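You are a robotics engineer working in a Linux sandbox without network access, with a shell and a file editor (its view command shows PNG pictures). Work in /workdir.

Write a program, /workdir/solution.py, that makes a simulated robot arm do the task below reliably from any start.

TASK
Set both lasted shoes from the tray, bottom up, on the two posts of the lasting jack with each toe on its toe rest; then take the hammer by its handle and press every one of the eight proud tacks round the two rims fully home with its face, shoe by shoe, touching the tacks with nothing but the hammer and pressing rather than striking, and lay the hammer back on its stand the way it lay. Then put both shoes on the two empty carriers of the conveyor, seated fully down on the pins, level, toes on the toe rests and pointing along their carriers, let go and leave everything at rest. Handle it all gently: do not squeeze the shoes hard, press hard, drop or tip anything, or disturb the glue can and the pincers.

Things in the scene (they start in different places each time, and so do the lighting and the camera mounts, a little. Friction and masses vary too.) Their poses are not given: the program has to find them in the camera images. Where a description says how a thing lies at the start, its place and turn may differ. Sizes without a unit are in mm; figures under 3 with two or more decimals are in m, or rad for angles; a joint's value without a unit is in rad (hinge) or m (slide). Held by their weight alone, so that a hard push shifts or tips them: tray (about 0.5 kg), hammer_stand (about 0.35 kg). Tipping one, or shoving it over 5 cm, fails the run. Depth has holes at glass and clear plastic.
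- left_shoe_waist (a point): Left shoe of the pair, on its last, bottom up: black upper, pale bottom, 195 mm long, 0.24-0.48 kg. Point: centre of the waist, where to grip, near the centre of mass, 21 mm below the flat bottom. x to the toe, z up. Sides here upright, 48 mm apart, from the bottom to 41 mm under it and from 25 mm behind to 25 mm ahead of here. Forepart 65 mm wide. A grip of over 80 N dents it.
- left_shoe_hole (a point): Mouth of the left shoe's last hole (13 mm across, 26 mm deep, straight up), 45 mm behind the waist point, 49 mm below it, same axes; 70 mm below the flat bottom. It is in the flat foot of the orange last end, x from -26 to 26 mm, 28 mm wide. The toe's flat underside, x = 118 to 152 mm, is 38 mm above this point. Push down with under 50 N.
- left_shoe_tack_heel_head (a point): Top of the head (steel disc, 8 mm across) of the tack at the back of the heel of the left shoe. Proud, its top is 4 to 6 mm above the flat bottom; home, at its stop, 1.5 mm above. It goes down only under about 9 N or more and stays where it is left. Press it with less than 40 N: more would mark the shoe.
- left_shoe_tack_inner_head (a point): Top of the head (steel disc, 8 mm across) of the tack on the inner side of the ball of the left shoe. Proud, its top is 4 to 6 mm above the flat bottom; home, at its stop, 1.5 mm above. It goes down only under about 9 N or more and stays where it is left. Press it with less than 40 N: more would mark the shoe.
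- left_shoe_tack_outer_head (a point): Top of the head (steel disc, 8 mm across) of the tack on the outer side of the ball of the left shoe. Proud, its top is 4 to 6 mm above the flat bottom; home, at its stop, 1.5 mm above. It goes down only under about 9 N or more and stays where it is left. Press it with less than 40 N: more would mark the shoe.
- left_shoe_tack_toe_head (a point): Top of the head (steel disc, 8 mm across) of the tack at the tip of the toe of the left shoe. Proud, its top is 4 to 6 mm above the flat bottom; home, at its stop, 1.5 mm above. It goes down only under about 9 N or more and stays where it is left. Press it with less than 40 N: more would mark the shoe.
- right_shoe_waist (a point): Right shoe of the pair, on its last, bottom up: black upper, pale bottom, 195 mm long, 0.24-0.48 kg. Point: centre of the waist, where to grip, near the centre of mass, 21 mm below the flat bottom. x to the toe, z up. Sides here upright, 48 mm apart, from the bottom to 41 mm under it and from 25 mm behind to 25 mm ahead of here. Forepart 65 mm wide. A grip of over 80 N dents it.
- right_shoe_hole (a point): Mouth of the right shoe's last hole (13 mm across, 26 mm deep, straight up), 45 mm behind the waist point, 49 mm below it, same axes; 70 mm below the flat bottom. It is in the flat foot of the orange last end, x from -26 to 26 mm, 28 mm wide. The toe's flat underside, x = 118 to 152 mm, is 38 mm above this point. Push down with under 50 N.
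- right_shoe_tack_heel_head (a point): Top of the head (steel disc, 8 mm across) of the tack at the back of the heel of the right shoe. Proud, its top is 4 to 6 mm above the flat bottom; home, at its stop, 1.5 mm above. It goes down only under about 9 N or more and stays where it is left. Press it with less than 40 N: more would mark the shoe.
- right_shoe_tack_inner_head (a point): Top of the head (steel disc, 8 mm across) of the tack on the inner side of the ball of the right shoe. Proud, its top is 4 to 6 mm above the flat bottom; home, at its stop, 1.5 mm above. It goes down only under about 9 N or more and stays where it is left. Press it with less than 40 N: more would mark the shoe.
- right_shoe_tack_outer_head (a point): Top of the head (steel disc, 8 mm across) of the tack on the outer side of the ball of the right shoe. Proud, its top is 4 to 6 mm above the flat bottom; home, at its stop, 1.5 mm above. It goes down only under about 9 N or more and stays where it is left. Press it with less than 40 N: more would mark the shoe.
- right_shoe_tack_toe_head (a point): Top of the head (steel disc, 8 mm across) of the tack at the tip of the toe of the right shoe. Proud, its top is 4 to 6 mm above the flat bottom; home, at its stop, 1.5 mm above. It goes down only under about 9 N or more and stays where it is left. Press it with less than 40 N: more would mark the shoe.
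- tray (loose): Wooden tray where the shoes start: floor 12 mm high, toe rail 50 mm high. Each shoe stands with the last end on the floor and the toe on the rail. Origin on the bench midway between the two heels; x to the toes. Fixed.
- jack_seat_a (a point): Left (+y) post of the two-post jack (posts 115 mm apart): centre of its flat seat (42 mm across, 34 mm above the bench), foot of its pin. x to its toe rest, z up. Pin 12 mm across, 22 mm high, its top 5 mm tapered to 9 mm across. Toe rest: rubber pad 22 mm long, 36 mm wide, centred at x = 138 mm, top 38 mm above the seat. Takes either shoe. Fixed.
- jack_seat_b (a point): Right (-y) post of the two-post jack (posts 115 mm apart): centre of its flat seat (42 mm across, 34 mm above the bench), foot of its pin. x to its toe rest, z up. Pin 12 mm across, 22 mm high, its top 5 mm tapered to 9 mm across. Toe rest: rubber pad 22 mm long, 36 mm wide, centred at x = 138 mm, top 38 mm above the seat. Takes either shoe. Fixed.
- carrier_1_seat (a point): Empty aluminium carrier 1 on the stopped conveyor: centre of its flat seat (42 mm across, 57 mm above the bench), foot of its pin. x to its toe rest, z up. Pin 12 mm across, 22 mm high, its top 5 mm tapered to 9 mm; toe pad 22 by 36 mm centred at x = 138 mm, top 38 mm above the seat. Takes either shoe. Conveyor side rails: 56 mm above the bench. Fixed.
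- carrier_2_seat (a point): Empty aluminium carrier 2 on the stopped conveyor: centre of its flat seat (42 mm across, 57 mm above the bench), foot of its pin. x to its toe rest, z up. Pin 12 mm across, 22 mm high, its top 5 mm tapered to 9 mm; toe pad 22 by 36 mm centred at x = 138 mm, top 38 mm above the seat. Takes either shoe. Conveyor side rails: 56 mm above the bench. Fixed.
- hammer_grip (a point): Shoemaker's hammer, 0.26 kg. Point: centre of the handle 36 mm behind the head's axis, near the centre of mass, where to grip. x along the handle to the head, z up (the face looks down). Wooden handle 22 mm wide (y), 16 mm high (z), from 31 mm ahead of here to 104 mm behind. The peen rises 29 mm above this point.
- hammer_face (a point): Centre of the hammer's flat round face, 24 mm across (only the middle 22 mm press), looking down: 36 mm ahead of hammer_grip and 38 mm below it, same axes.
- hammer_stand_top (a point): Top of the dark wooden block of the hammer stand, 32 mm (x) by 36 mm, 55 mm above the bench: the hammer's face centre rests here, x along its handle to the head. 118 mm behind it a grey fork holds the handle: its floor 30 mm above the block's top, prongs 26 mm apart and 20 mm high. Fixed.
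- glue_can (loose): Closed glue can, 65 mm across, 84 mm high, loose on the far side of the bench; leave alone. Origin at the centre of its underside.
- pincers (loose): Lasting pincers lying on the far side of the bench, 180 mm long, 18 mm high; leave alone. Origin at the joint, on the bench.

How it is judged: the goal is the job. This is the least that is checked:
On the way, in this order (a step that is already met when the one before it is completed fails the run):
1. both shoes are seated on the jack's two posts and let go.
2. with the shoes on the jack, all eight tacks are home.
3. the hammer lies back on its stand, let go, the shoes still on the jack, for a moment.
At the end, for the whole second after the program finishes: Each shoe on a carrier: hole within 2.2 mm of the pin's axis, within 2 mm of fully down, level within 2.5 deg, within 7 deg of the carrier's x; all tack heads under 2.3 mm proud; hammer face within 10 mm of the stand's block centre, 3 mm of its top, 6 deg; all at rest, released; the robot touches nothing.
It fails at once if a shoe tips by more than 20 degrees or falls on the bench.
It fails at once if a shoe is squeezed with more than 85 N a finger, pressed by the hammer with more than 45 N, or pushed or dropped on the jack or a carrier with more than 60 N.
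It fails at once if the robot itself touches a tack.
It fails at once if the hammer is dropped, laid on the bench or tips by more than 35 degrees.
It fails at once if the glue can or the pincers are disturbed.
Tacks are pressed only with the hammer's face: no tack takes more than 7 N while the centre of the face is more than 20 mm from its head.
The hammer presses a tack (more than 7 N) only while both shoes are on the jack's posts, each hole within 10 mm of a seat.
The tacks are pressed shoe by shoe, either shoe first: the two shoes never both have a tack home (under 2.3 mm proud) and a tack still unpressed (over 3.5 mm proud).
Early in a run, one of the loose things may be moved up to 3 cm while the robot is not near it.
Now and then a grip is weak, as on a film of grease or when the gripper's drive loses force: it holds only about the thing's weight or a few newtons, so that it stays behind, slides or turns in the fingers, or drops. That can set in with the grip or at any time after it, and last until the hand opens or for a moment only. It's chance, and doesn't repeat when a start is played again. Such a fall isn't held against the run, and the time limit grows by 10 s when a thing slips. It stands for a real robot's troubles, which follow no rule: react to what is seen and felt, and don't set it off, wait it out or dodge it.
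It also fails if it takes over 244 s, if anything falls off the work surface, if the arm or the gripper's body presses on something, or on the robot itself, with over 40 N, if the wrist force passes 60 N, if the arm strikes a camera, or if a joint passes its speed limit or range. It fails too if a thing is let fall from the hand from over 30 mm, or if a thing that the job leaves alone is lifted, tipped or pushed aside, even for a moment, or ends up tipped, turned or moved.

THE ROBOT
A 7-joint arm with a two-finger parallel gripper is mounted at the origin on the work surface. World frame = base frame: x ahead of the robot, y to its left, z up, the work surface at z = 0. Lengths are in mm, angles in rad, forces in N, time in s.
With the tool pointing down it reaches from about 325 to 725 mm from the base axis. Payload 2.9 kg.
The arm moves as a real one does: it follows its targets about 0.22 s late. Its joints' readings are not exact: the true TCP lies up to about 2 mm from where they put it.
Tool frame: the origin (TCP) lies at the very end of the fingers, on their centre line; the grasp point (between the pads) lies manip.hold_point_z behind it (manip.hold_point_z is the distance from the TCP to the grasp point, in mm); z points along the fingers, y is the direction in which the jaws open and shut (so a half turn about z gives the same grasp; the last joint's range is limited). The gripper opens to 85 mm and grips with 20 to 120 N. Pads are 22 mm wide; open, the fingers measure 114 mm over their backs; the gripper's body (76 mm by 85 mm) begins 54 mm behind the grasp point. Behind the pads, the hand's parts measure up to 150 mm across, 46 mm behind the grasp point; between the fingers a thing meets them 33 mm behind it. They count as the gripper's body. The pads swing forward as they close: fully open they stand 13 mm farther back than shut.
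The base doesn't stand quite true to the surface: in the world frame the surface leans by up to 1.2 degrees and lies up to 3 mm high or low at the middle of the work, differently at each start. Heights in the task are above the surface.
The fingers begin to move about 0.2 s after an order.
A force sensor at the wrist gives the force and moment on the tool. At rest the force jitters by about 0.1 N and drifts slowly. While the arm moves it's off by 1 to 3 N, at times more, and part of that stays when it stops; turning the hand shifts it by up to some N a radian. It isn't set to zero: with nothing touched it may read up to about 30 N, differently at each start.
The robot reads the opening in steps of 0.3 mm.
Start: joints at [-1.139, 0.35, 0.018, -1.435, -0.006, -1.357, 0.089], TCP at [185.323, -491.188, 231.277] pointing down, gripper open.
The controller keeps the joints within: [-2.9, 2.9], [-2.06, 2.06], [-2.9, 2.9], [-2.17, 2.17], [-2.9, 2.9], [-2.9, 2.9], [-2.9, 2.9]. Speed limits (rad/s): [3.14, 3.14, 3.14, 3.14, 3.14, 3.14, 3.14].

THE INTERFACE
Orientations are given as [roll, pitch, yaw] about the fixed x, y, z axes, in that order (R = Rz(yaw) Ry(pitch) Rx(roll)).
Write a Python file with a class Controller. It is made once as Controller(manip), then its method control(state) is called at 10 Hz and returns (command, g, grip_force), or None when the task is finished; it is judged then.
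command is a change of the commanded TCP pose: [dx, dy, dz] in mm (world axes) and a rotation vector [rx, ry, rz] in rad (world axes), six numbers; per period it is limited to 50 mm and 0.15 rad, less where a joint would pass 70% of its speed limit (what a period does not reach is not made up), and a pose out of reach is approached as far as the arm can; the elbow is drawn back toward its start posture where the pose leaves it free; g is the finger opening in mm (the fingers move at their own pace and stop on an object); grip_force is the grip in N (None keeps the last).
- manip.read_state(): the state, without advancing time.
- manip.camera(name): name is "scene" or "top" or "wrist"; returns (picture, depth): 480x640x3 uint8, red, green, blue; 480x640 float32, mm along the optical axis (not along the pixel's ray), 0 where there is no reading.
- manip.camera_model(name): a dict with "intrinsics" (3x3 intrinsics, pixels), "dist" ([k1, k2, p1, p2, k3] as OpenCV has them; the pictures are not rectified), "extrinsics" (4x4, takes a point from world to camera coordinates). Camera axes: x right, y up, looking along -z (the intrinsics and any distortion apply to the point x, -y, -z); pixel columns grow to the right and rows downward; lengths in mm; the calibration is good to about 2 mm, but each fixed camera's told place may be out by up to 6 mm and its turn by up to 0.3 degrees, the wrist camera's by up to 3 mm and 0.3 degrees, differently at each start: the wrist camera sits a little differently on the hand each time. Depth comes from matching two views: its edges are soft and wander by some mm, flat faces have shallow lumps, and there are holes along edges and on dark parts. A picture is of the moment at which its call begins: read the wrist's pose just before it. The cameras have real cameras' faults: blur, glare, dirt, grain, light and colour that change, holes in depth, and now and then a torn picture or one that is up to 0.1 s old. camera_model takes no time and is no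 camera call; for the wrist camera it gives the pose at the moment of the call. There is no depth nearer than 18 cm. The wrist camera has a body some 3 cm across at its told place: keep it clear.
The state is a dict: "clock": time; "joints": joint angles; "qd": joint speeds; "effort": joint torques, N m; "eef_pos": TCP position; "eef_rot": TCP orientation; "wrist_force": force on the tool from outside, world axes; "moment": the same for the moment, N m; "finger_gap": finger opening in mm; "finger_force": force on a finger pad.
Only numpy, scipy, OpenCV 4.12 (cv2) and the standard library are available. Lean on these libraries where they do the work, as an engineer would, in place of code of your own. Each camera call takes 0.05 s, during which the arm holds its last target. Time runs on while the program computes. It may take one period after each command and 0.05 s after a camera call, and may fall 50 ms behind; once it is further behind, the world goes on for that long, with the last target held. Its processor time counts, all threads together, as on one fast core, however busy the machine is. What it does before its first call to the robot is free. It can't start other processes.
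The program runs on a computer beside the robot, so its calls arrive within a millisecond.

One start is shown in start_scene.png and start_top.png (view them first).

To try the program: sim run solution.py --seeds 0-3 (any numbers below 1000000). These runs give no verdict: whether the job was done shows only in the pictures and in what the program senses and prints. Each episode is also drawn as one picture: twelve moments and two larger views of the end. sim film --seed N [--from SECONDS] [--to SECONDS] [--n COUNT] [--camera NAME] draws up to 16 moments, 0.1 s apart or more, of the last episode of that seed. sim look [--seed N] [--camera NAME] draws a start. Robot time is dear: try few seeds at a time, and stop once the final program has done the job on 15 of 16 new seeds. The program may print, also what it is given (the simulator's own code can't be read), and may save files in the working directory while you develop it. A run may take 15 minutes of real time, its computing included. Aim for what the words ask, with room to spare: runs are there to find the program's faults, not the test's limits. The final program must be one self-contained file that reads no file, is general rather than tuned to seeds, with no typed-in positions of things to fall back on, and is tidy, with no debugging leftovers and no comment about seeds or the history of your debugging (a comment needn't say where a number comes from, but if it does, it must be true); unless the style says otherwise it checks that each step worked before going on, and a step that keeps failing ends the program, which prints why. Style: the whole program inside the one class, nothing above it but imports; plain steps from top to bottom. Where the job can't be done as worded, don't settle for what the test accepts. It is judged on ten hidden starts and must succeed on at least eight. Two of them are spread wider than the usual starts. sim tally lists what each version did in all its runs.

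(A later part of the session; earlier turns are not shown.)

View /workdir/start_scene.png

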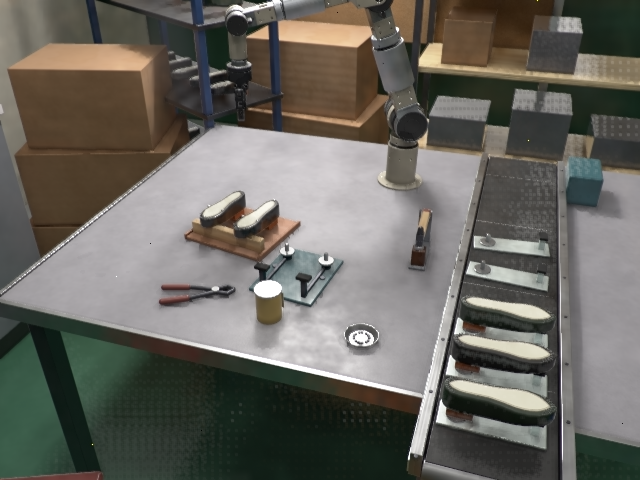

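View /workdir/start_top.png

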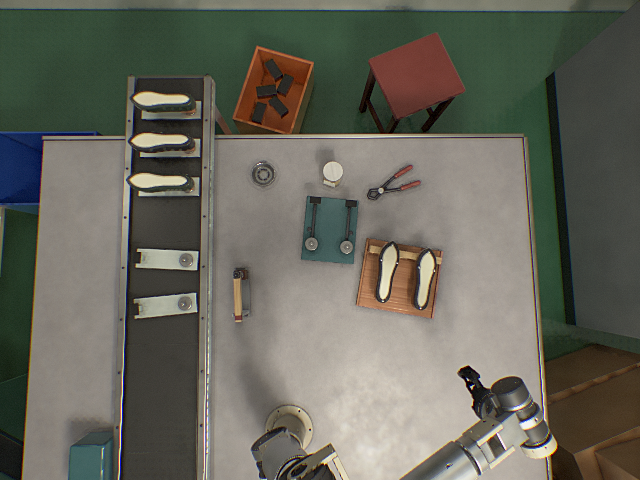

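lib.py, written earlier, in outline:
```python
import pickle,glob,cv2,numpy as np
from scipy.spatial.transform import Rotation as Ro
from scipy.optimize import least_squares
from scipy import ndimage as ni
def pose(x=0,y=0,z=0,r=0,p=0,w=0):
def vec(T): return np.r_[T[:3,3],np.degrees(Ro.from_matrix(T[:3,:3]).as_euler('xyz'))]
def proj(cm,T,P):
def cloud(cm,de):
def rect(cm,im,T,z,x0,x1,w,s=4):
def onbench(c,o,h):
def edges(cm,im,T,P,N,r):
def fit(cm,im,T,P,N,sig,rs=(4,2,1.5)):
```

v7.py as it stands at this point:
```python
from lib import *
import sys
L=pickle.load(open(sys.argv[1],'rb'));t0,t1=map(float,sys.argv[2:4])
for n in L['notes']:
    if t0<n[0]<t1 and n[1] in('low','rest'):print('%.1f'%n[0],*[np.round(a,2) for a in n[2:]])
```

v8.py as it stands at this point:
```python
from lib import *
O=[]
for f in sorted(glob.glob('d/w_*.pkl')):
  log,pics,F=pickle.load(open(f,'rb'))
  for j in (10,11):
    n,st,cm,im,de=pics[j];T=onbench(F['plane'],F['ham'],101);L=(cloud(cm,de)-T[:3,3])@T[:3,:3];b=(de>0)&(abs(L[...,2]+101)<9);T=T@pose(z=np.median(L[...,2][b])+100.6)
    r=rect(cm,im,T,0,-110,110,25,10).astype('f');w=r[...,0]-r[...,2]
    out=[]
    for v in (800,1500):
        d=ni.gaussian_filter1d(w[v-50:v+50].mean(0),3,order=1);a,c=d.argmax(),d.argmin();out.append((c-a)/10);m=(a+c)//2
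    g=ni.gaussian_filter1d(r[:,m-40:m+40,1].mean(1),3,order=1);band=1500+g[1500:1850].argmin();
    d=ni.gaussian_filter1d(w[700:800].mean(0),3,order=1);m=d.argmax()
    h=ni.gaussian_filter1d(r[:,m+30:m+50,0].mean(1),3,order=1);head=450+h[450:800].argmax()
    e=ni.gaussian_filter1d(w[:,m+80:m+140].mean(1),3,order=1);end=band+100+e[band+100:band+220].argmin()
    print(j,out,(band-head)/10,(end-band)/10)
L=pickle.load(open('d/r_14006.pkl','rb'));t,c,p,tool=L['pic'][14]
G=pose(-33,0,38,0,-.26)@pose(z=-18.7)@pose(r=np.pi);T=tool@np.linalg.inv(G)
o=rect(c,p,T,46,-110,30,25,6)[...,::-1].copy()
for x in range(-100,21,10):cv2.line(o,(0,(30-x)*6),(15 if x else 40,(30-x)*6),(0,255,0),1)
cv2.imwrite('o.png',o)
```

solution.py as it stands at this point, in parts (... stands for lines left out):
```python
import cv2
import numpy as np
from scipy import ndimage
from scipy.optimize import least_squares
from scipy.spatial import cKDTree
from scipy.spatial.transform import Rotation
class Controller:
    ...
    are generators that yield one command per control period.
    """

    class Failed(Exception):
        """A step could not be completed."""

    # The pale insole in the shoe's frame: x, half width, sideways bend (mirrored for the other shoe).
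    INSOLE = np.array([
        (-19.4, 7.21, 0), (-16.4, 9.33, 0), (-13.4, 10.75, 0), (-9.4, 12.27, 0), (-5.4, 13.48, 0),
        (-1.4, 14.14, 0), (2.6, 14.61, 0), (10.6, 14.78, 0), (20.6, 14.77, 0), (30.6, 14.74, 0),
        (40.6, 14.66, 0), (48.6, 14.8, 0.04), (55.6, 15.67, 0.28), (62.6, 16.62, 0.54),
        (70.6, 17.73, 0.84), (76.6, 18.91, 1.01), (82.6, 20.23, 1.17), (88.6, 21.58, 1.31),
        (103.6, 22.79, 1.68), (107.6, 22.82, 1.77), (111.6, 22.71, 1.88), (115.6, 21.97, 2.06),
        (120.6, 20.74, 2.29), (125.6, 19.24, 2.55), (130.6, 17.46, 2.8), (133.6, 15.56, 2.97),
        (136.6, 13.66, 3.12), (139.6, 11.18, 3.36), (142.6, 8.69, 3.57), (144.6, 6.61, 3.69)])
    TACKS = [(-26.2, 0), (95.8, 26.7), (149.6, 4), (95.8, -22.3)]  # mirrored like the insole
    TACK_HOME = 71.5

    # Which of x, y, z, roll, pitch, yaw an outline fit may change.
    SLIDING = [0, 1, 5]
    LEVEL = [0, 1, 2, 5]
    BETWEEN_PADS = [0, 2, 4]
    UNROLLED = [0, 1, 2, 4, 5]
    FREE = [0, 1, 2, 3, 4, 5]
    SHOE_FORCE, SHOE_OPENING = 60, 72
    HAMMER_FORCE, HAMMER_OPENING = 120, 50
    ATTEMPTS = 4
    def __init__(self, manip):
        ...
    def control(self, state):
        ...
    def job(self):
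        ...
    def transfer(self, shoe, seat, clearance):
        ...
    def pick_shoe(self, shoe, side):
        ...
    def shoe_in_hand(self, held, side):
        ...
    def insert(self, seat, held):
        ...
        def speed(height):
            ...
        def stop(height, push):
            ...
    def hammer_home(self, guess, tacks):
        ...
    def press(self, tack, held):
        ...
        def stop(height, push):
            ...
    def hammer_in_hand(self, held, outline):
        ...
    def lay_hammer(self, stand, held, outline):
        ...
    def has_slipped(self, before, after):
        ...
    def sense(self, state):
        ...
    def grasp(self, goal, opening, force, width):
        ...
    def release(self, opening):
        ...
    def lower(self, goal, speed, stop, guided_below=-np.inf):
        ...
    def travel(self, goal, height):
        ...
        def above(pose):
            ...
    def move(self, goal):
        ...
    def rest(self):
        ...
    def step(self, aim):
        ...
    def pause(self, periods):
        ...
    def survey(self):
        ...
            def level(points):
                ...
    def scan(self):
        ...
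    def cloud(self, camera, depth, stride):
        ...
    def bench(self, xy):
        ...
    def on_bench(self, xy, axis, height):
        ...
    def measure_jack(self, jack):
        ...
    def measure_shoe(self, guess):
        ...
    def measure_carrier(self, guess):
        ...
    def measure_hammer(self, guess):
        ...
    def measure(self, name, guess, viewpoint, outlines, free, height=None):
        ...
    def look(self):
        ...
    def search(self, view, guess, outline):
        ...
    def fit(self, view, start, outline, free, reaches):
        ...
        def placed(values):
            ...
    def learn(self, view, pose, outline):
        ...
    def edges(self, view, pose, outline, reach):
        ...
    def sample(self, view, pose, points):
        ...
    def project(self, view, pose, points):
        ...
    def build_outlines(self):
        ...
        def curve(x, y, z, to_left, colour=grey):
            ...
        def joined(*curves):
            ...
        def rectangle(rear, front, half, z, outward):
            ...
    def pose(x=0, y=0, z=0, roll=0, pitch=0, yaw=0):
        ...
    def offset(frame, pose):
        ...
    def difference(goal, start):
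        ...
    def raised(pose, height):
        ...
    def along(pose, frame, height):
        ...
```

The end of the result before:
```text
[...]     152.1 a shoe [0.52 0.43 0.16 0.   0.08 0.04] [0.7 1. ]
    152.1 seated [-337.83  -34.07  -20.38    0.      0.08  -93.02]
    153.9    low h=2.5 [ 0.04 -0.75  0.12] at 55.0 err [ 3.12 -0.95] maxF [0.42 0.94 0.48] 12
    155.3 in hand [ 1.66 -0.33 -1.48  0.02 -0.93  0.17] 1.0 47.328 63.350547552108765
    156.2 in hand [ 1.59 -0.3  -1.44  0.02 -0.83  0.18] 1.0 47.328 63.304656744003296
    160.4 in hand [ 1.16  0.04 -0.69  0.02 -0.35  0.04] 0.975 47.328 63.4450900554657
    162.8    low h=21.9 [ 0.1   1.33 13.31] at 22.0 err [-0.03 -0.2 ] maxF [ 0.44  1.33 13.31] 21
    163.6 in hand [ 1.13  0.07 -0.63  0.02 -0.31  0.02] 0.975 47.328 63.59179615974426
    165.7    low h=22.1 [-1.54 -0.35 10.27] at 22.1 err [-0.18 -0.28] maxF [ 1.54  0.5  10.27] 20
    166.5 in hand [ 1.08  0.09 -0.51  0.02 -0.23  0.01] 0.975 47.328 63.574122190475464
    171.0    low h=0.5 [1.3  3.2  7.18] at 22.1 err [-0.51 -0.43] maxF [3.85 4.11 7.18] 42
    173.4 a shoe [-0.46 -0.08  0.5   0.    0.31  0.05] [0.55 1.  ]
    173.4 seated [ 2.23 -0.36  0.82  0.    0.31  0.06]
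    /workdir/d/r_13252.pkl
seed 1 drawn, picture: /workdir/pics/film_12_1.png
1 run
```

```bash
cd /workdir; cat > pp.py <<'E'
from lib import *
import sys
L=pickle.load(open(sys.argv[1],'rb'));P=[]
for t in map(float,sys.argv[2:]):
    p=min(L['pic'],key=lambda p:abs(p[0]-t));im=p[2][...,::-1].copy();cv2.putText(im,'%.1f'%p[0],(5,25),0,.8,(0,0,255),2);P.append(im)
while len(P)%3:P.append(P[0]*0)
cv2.imwrite('o.png',np.vstack([np.hstack(P[i:i+3]) for i in range(0,len(P),3)]))
E
python3 pp.py d/r_13252.pkl 13.7 17.5 38.5 42.2 148.3 155.3; python3 v7.py d/r_13252.pkl 0 12;python3 v7.py d/r_13252.pkl 70 73
python3 -c "
from lib import *
L=pickle.load(open('d/r_13252.pkl','rb'))
for st,a,o in L['st']:
  if 38.3<st['clock']<42 or 146.6<st['clock']<149.8:print('%.1f'%st['clock'],st['eef_pos'],st['wrist_force'],st['moment'],round(st['finger_gap'],1),round(st['finger_force']))
for n in L['notes']:
  if n[1]=='rest':print(round(n[0]),n[2])"
```

View /workdir/o.png

```text
4.2 [-0.58  2.03 -5.38 10.95  0.89 -1.33]
6.7 [ 0.72  0.23  0.48  0.46 -1.31 -1.16]
9.5 [ 0.69  2.28 -0.17  0.1  -0.49  4.52]
10.4 [ 2.67  5.28 -0.03] 51.95 [0. 0. 0.] 39.99
10.5 [ 1.11  2.26 -0.01] 45.76 [ 0.02 -0.13  0.15] 34.99
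10.6 [ 0.65  1.31 -0.01] 40.64 [-0.18  0.49 -0.09] 29.99
10.7 [ 0.23  0.47 -0.  ] 35.62 [-0.7  -0.29  0.16] 24.99
10.8 [-0.13 -0.32  0.  ] 30.62 [-0.23  1.3  -0.3 ] 19.99
10.9 [-0.41 -0.81  0.  ] 25.59 [-0.3   0.07 -0.12] 14.99
11.0 [-0.29 -0.5   0.  ] 20.58 [-0.22  0.17  0.38] 9.99
11.1 [-0.15 -0.11  0.  ] 15.56 [-1.11  0.29  0.86] 4.99
11.2 [-0.08  0.26  0.  ] 10.67 [-0.45  0.4   0.1 ] 3.49
11.3 [-0.04  0.47  0.  ] 7.0 [-0.24  0.39 -0.04] 1.99
11.4 [0.05 0.57 0.  ] 4.51 [-0.05  0.28  0.14] 0.49
11.5 [0.09 0.59 0.  ] 2.58 [-0.21  0.2  -0.06] -1.01
70.1 [ 1.28  1.17 -0.02] 10.63 [ 0.45 -0.04  0.12] 6.28
70.2 [ 1.31  0.96 -0.02] 9.31 [ 0.61 -0.19  0.06] 5.08
70.3 [ 0.59  0.51 -0.01] 7.36 [0.27 0.11 0.09] 3.87
70.4 [ 0.11  0.18 -0.  ] 5.77 [-0.03 -0.06  0.2 ] 3.37
70.5 [-0.21  0.01  0.  ] 4.61 [ 0.72  0.05 -0.16] 2.87
70.6 [-0.39 -0.09  0.01] 3.76 [ 0.65 -0.3   0.19] 2.37
70.7 [-0.25 -0.18  0.  ] 3.38 [0.45 0.03 1.19] 1.87
70.8 [ 0.01 -0.17 -0.  ] 3.22 [-0.07  0.2   3.13] 1.37
70.9 [ 0.23 -0.07 -0.  ] 3.04 [-0.25  0.29  4.94] 0.87
71.0 [ 0.43  0.05 -0.01] 2.81 [-0.83  0.4   7.29] 0.37
71.1 [ 0.68  0.26 -0.01] 2.62 [-0.85  0.58  8.76] -0.13
71.2 [ 0.81  0.39 -0.01] 2.27 [-0.94  0.55  8.88] -0.63
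71.3 [ 0.81  0.39 -0.01] 1.79 [-0.94  0.51  9.06] -1.13
71.4 [ 0.8   0.41 -0.01] 1.3 [-1.02  0.63  8.93] -1.63
71.5 [ 0.8   0.41 -0.01] 0.8 [-0.79  0.79  9.09] -2.13
71.6 [ 0.81  0.41 -0.01] 0.3 [-0.66  0.5   8.92] -2.63
71.7 [ 0.8   0.4  -0.01] -0.2 [-0.48  0.67  9.12] -3.13
71.8 [ 1.02  0.49 -0.02] -0.54 [-0.89  0.79 10.02] -3.63
71.9 [ 1.44  0.76 -0.02] -0.75 [-0.32  1.09 10.14] -4.13
72.0 [ 2.2   1.04 -0.04] -1.15 [-0.18  1.15  9.81] -4.63
72.1 [ 2.38  1.29 -0.04] -1.36 [-0.31  1.14 11.3 ] -5.13
72.2 [ 2.63  1.2  -0.04] -1.52 [-0.73  1.22 12.5 ] -5.63
72.3 [ 2.87  1.26 -0.05] -1.64 [-0.97  1.44 13.27] -6.13
72.4 [ 3.11  1.27 -0.05] -1.8 [-1.44  1.11 14.38] -6.63
72.5 [ 3.29  1.29 -0.05] -1.95 [-2.03  1.43 15.41] -7.13
72.6 [ 3.56  1.23 -0.06] -2.05 [-2.36  1.34 17.65] -7.63
72.7 [ 3.85  1.21 -0.07] -2.15 [-2.39  1.09 18.35] -8.13
72.8 [ 4.12  1.13 -0.07] -2.24 [-2.74  1.35 19.89] -8.63
38.4 [ 561.84 -316.55   74.14] [  2.5 -12.7  -8.1] [-0.1   0.08 -0.21] 47.3 63
38.5 [ 561.83 -316.4    75.13] [  2.35 -12.83  -8.35] [-0.1   0.08 -0.21] 47.3 63
38.6 [ 561.76 -316.34   75.74] [  2.34 -12.55  -8.7 ] [-0.1   0.1  -0.22] 47.3 63
38.7 [ 561.68 -316.24   77.23] [  2.27 -12.52  -8.64] [-0.09  0.09 -0.21] 47.3 63
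38.8 [ 561.75 -316.02   81.86] [  2.23 -12.77  -8.86] [-0.11  0.09 -0.21] 47.3 63
38.9 [ 561.94 -316.08   90.39] [  1.98 -11.95  -8.95] [-0.11  0.1  -0.21] 47.3 63
39.0 [ 562.15 -316.19  101.96] [  1.36 -11.32  -8.63] [-0.1   0.1  -0.21] 47.3 63
39.1 [ 562.36 -316.23  115.16] [  1.42 -12.79  -8.92] [-0.11  0.11 -0.21] 47.3 63
39.2 [ 562.51 -316.16  128.25] [  1.87 -11.66  -8.17] [-0.1   0.1  -0.21] 47.3 63
39.3 [ 562.59 -316.02  139.56] [  1.34 -11.38  -8.19] [-0.1   0.09 -0.21] 47.3 63
39.4 [ 562.47 -315.84  147.35] [  2.14 -12.44  -8.  ] [-0.12  0.11 -0.21] 47.3 63
39.5 [ 561.63 -315.26  151.37] [  1.72 -13.15  -8.34] [-0.15  0.14 -0.21] 47.3 63
39.6 [ 562.84 -311.3   155.34] [  2.63 -13.79  -7.84] [-0.15  0.09 -0.21] 47.3 63
39.7 [ 562.46 -300.01  156.38] [  2.06 -12.02  -8.2 ] [-0.14  0.11 -0.22] 47.3 63
39.8 [ 562.32 -284.56  156.75] [  1.26 -12.77  -8.22] [-0.15  0.1  -0.21] 47.3 63
39.9 [ 562.17 -264.69  157.16] [  2.39 -14.53  -8.69] [-0.14  0.1  -0.22] 47.3 63
40.0 [ 561.93 -241.14  157.49] [  3.64 -14.56  -9.36] [-0.11  0.09 -0.22] 47.3 63
40.1 [ 561.55 -214.96  157.79] [  1.63 -12.1   -8.89] [-0.09  0.1  -0.21] 47.3 63
40.2 [ 560.97 -187.14  158.02] [  2.81 -10.36  -7.74] [-0.09  0.1  -0.22] 47.3 63
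40.3 [ 560.25 -158.77  158.24] [  2.92 -12.87  -7.68] [-0.07  0.1  -0.2 ] 47.3 63
40.4 [ 559.45 -130.61  158.43] [  2.71 -13.17  -8.54] [-0.05  0.1  -0.2 ] 47.3 63
40.5 [ 558.75 -102.85  158.57] [  1.94 -12.57  -9.16] [-0.05  0.11 -0.19] 47.3 63
40.6 [558.26 -75.28 158.68] [  1.99 -12.11  -9.04] [ 0.11  0.09 -0.2 ] 47.3 63
40.7 [557.09 -55.29 158.76] [  2.32 -13.21  -9.17] [-0.01  0.1  -0.2 ] 47.6 35
40.8 [556.1  -39.48 158.78] [  2.68 -11.48  -8.45] [ 0.03  0.1  -0.19] 47.1 68
40.9 [555.54 -29.04 158.78] [  1.78 -12.6   -7.93] [ 0.02  0.09 -0.19] 47.1 68
41.0 [554.93 -24.67 156.97] [  2.99 -12.14  -8.18] [ 0.01  0.08 -0.18] 47.1 68
41.1 [554.31 -24.68 153.78] [  2.79 -12.82  -7.86] [-0.03  0.09 -0.18] 47.1 68
41.2 [554.1  -25.26 147.41] [  2.49 -13.33  -8.09] [-0.05  0.08 -0.17] 47.1 68
41.3 [553.55 -25.35 136.7 ] [  2.43 -12.8   -7.73] [-0.04  0.09 -0.17] 47.1 68
41.4 [553.14 -25.3  126.27] [  1.88 -12.7   -8.03] [-0.02  0.08 -0.17] 47.1 68
41.5 [552.83 -25.22 118.59] [  2.07 -13.07  -8.05] [-0.04  0.08 -0.18] 47.1 68
41.6 [552.8  -25.19 114.49] [  2.41 -13.14  -9.18] [-0.04  0.07 -0.18] 47.1 68
41.7 [552.81 -25.18 112.63] [  1.97 -12.77  -8.21] [-0.05  0.07 -0.18] 47.1 68
41.8 [552.77 -25.29 111.82] [  2.26 -12.87  -8.16] [-0.04  0.08 -0.18] 47.1 68
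41.9 [552.67 -25.83 111.44] [  2.2  -12.74  -8.03] [-0.03  0.08 -0.18] 47.1 68
146.6 [553.29 -26.02  76.1 ] [  2.88 -12.73  -5.47] [-0.04  0.07 -0.18] 72.1 0
146.7 [553.22 -25.97  72.45] [  3.   -13.08  -5.31] [-0.04  0.06 -0.17] 72.1 0
146.8 [553.24 -26.    69.95] [  2.71 -13.07  -5.04] [-0.04  0.06 -0.18] 72.1 0
146.9 [553.3  -25.98  68.03] [  2.62 -12.38  -4.75] [-0.04  0.07 -0.18] 72.1 0
147.0 [553.27 -25.95  66.43] [  2.66 -12.82  -5.5 ] [-0.03  0.07 -0.18] 72.1 0
147.1 [553.27 -25.96  65.75] [  2.58 -12.75  -5.07] [-0.03  0.07 -0.18] 72.1 0
147.2 [553.22 -25.96  65.29] [  2.67 -12.74  -4.83] [-0.04  0.07 -0.19] 72.1 0
147.3 [553.12 -25.98  64.91] [  2.71 -13.01  -5.28] [-0.04  0.07 -0.18] 59.0 0
147.4 [553.16 -26.22  65.03] [  2.7  -12.65  -5.32] [-0.03  0.04 -0.18] 47.3 64
147.5 [553.17 -26.19  64.85] [  2.91 -13.09  -0.46] [-0.15  0.02 -0.18] 47.3 65
147.6 [553.14 -26.18  64.84] [  1.91 -12.73   2.14] [-0.1   0.04 -0.17] 47.3 65
147.7 [553.12 -26.15  64.82] [  1.87 -12.59   4.  ] [-0.11  0.03 -0.19] 47.3 65
147.8 [553.1  -26.17  64.79] [  0.73 -12.53   5.95] [-0.09  0.12 -0.18] 47.3 65
147.9 [553.11 -26.16  64.83] [ -0.19 -12.78   2.17] [-0.15  0.26 -0.18] 47.3 65
148.0 [553.19 -26.05  64.95] [  1.69 -12.9   -5.79] [-0.16 -0.05 -0.21] 47.3 64
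148.1 [552.61 -26.02  66.36] [  2.27 -13.06  -8.3 ] [-0.08 -0.07 -0.17] 47.3 64
148.2 [552.56 -26.09  68.75] [  3.94 -12.91  -8.21] [-0.06 -0.26 -0.18] 47.3 64
148.3 [552.57 -26.06  70.42] [  4.64 -12.88  -8.33] [-0.06 -0.36 -0.19] 47.3 64
148.5 [552.54 -26.08  71.75] [  4.13 -12.67  -8.59] [-0.05 -0.4  -0.19] 47.3 64
148.6 [552.6  -26.06  71.99] [  3.67 -12.78  -8.8 ] [-0.04 -0.28 -0.18] 47.3 64
148.7 [552.64 -26.07  71.94] [  3.3  -12.74  -8.14] [-0.02 -0.09 -0.18] 47.3 64
148.8 [552.69 -26.1   71.86] [  2.54 -12.66  -8.37] [-0.04  0.   -0.16] 47.3 64
148.9 [552.75 -26.1   71.75] [  2.31 -12.84  -8.13] [-0.04  0.09 -0.18] 47.3 64
149.0 [553.62 -26.09  71.7 ] [  1.77 -12.66  -8.33] [-0.03  0.09 -0.18] 47.3 64
149.1 [553.8  -26.08  71.61] [  1.72 -12.9   -8.1 ] [-0.04  0.28 -0.17] 47.3 64
149.2 [553.94 -26.06  71.43] [ -1.22 -12.94  -7.35] [-0.01  0.92 -0.16] 47.3 64
149.3 [553.94 -25.99  70.7 ] [ -1.85 -12.52  -7.24] [ 0.03  1.05 -0.18] 47.3 64
149.4 [553.92 -26.01  69.89] [ -2.69 -12.4   -6.44] [ 0.03  1.2  -0.17] 47.3 64
149.5 [553.87 -25.97  68.19] [ -2.66 -12.93  -7.18] [ 0.04  1.18 -0.18] 47.3 64
149.6 [553.87 -25.99  66.64] [ -2.44 -12.51  -6.7 ] [ 0.04  1.17 -0.18] 47.3 64
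149.7 [553.83 -26.02  65.36] [ -2.59 -12.43  -6.86] [ 0.04  1.15 -0.16] 47.3 64
149.8 [553.78 -26.04  64.9 ] [ -4.19 -12.51  -2.08] [-0.03  1.29 -0.18] 47.3 64
4 [-0.58  2.03 -5.38 10.95  0.89 -1.33]
7 [ 0.72  0.23  0.48  0.46 -1.31 -1.16]
10 [ 0.69  2.28 -0.17  0.1  -0.49  4.52]
17 [-0.78 -0.49 -0.19 -0.32  1.02 -0.35]
31 [-0.35 -0.27  0.09 -0.16  0.18  0.05]
34 [-0.13  0.17 -0.27  1.04  0.1  -0.75]
42 [ 0.11  0.33 -0.14 -0.95  0.39  2.81]
56 [ 0.   -0.3   0.16 -0.1  -0.05 -0.34]
58 [ 0.53  0.62 -0.51  0.95  1.07  0.31]
106 [ 0.23  0.32  0.27  1.97 -0.12 -0.82]
112 [-0.05 -0.32 -0.11 -0.43  0.45  0.18]
115 [ 0.08 -0.38 -0.01  0.09 -0.06 -0.76]
117 [ 0.24  0.17  0.02  0.24 -0.3   0.47]
121 [-0.11 -3.02  1.97  1.07 -3.2  -3.94]
129 [ 1.22  0.49  1.37  2.15 -2.94 -0.68]
142 [-0.18 -0.29 -1.22 -1.31  1.49  0.33]
145 [-0.11 -0.43 -0.   -0.31  0.32  0.36]
152 [-0.02 -0.11  0.12  0.11  0.12  0.09]
160 [ 0.51  3.09  1.63  5.15 -1.97  2.38]
173 [-0.05 -0.03  0.12 -0.28 -0.11  0.17]
```

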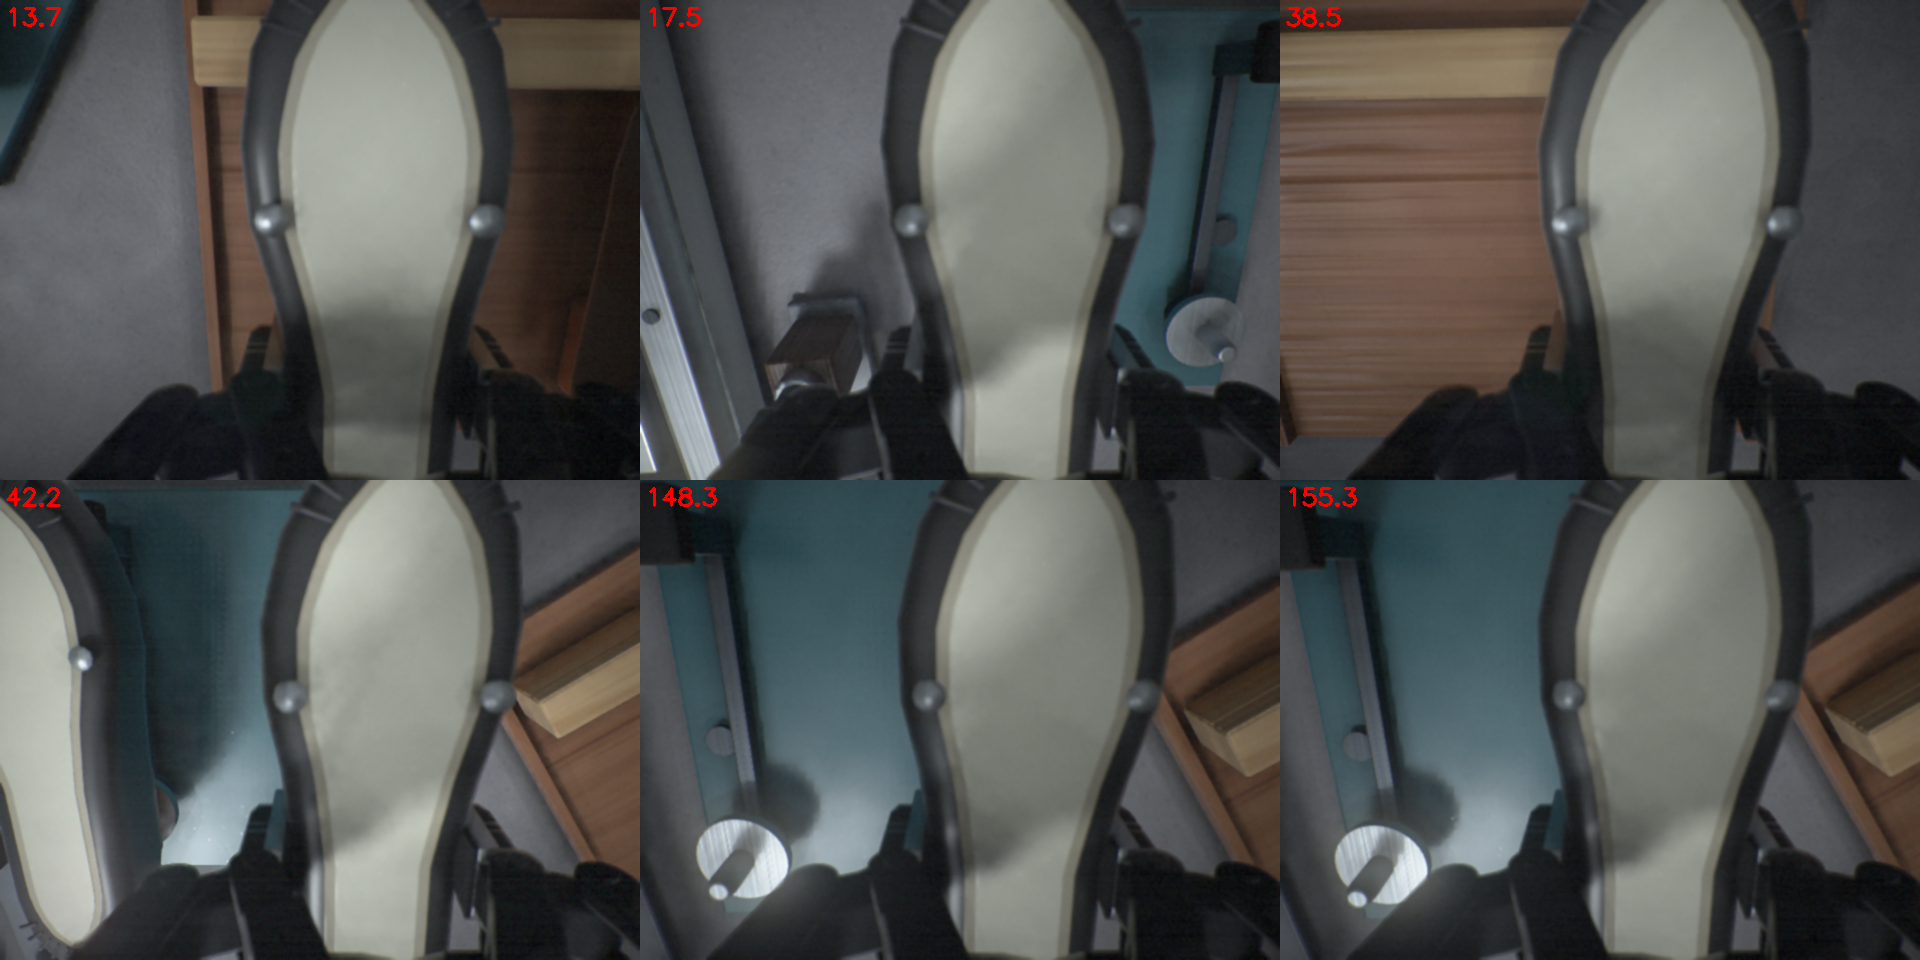

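```bash
cd /workdir; python3 - <<'E'
import re
s=open('solution.py').read()
a=s.index('    INSOLE = ');b=s.index('    TACK_HOME')
s=s[:a]+'''    INSOLE = np.array([
        (-17, 7.21, 0), (-14, 9.33, 0), (-11, 10.75, 0), (-7, 12.27, 0), (-3, 13.48, 0), (1, 14.14, 0),
        (5, 14.61, 0), (13, 14.78, 0), (23, 14.77, 0), (33, 14.74, 0), (43, 14.66, 0), (51, 14.8, 0.04),
        (58, 15.67, 0.28), (65, 16.62, 0.54), (73, 17.73, 0.84), (79, 18.91, 1.01), (85, 20.23, 1.17),
        (91, 21.58, 1.31), (106, 22.79, 1.68), (110, 22.82, 1.77), (114, 22.71, 1.88), (118, 21.97, 2.06),
        (123, 20.74, 2.29), (128, 19.24, 2.55), (133, 17.46, 2.8), (136, 15.56, 2.97), (139, 13.66, 3.12),
        (142, 11.18, 3.36), (145, 8.69, 3.57), (147, 6.61, 3.69)])
    TACKS = [(-23.8, 0), (98.2, 26.7), (152, 4), (98.2, -22.3)]  # mirrored like the insole
'''+s[b:]
open('solution.py','w').write(s)
E
cat > v9.py <<'E'
from lib import *
from solution import Controller
class M: hold_point_z=18.7
c=Controller(M());import time
for f,off in(('d/r_14006.pkl',1),('d/r_13252.pkl',2.4)):
    L=pickle.load(open(f,'rb'))
    for n in L['notes']:
        if n[1]!='in hand':continue
        t,cm,im,tool=min(L['pic'],key=lambda p:abs(p[0]-n[0]));o=[]
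        T=tool@np.linalg.inv(c.shoe_grip)@pose(-off);im=im.astype('f')
        for g in (im,255*(im/255)**2.2*2,np.log(im+10)*80):
            r=max((c.fit((cm,g),T,c.insoles[s],c.UNROLLED,(2,1.5,1)) for s in(1,-1)),key=lambda r:r[1]);o.append(c.offset(T,r[0])[[0,2,4]])
        t0=time.time();r=max((c.fit((cm,im),T,c.insoles[s],c.LEVEL,(2,1.5,1)) for s in(1,-1)),key=lambda r:r[1]);o.append(c.offset(T,r[0])[[0,2]])
        print(round(t),*o,round(r[1],2),round(time.time()-t0,3))
E
python3 v9.py
```

```text
12 [ 0.43 -0.67 -0.35] [ 0.63 -1.54 -0.59] [ 0.45 -0.27 -0.33] [ 0.13 -0.16] 0.98 0.025
13 [ 0.49 -0.75 -0.4 ] [ 0.65 -1.57 -0.59] [ 0.52 -0.38 -0.44] [ 0.12 -0.14] 0.98 0.028
17 [ 0.16 -0.32 -0.09] [ 0.57 -1.67 -0.58] [-0.26  0.97  0.43] [ 0.07 -0.19] 0.98 0.03
34 [ 1.39 -0.44 -0.53] [ 1.6  -1.32 -0.8 ] [ 1.27  0.18 -0.38] [0.93 0.32] 0.97 0.025
35 [ 1.4  -0.43 -0.51] [ 1.68 -1.43 -0.82] [ 1.35  0.12 -0.44] [0.91 0.39] 0.97 0.024
39 [ 0.57 -1.6   0.41] [ 0.94 -2.66 -0.02] [ 0.44 -1.05  0.54] [ 0.94 -2.23] 0.97 0.027
144 [-0.03 -1.45  0.02] [ 0.37 -2.7  -0.42] [-0.27 -0.51  0.31] [-0.02 -1.45] 0.98 0.026
145 [-0.09 -1.47  0.07] [ 0.07 -2.36 -0.16] [-0.44 -0.31  0.48] [-0.02 -1.52] 0.98 0.023
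151 [ 0.37 -1.69 -0.25] [ 0.57 -2.61 -0.5 ] [ 0.14 -0.85  0.02] [ 0.15 -1.34] 0.98 0.024
167 [-0.12 -3.02 -0.17] [ 0.3  -4.3  -0.63] [-0.38 -2.08  0.11] [-0.27 -2.77] 0.98 0.023
168 [-0.09 -3.09 -0.19] [ 0.3  -4.39 -0.64] [-0.44 -2.02  0.18] [-0.28 -2.84] 0.98 0.027
174 [-0.16 -2.35 -0.03] [ 0.15 -3.38 -0.38] [-0.2  -1.93  0.  ] [-0.21 -2.34] 0.98 0.024
13 [ 0.11 -0.52 -0.07] [ 0.3  -1.43 -0.3 ] [ 0.05 -0.01 -0.02] [ 0.04 -0.41] 0.98 0.021
14 [ 0.19 -0.6  -0.16] [ 0.25 -1.34 -0.24] [ 0.27 -0.32 -0.25] [ 0.04 -0.38] 0.98 0.023
17 [ 0.76 -1.62 -0.74] [ 0.74 -2.36 -0.8 ] [ 0.99 -1.5  -0.94] [ 0.06 -0.53] 0.98 0.026
21 [ 0.8  -1.73 -0.8 ] [ 0.46 -1.86 -0.52] [ 0.83 -1.25 -0.79] [ 0.02 -0.47] 0.98 0.024
24 [ 0.83 -1.67 -0.8 ] [ 0.5  -1.94 -0.57] [ 1.06 -1.53 -1.02] [ 0.06 -0.43] 0.98 0.021
38 [-0.3  -0.68 -0.11] [-0.24 -1.33 -0.2 ] [-0.17 -0.46 -0.23] [-0.4  -0.51] 0.98 0.023
38 [-0.28 -0.66 -0.15] [-0.19 -1.45 -0.27] [-0.48  0.14  0.07] [-0.42 -0.42] 0.98 0.021
42 [-1.02 -3.9   0.63] [-1.1  -4.44  0.64] [-1.15 -3.16  0.8 ] [-0.45 -4.84] 1.0 0.022
46 [-1.04 -3.86  0.63] [-1.04 -4.5   0.58] [-0.94 -3.48  0.6 ] [-0.4  -4.86] 1.0 0.023
49 [-1.04 -3.87  0.62] [-1.08 -4.44  0.6 ] [-1.   -3.38  0.63] [-0.46 -4.74] 1.0 0.027
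124 [ 2.08 -1.04 -1.16] [ 1.77 -1.13 -0.87] [ 2.07 -0.6  -1.13] [0.95 0.75] 0.98 0.022
125 [ 1.84 -0.8  -0.92] [ 1.74 -1.3  -0.89] [ 2.   -0.6  -1.06] [0.94 0.61] 0.98 0.022
129 [ 1.48  0.1  -0.46] [ 1.51 -0.71 -0.51] [ 1.35  0.87 -0.31] [1.06 0.77] 0.98 0.02
132 [ 1.24  0.46 -0.24] [ 1.46 -0.62 -0.48] [ 1.22  1.07 -0.19] [1.03 0.79] 0.98 0.021
135 [ 1.36  0.31 -0.31] [ 1.37 -0.45 -0.33] [ 1.35  0.82 -0.34] [1.05 0.8 ] 0.98 0.021
148 [ 1.69 -0.42 -0.79] [ 1.6  -0.95 -0.75] [ 1.75  0.04 -0.79] [0.98 0.71] 0.98 0.022
155 [ 1.84 -1.79 -1.08] [ 1.62 -2.12 -0.94] [ 1.79 -1.32 -1.02] [ 0.82 -0.12] 0.98 0.025
156 [ 1.59 -1.47 -0.83] [ 1.59 -2.17 -0.91] [ 1.45 -0.77 -0.65] [ 0.82 -0.19] 0.98 0.025
160 [ 1.17 -0.7  -0.33] [ 1.29 -1.51 -0.5 ] [ 0.94  0.16 -0.09] [ 0.86 -0.2 ] 0.98 0.025
164 [ 1.2  -0.67 -0.32] [ 1.33 -1.51 -0.5 ] [ 0.98  0.11 -0.1 ] [ 0.9  -0.16] 0.98 0.019
167 [ 1.08 -0.55 -0.24] [ 1.19 -1.33 -0.39] [ 1.04 -0.05 -0.19] [ 0.88 -0.2 ] 0.98 0.021
```

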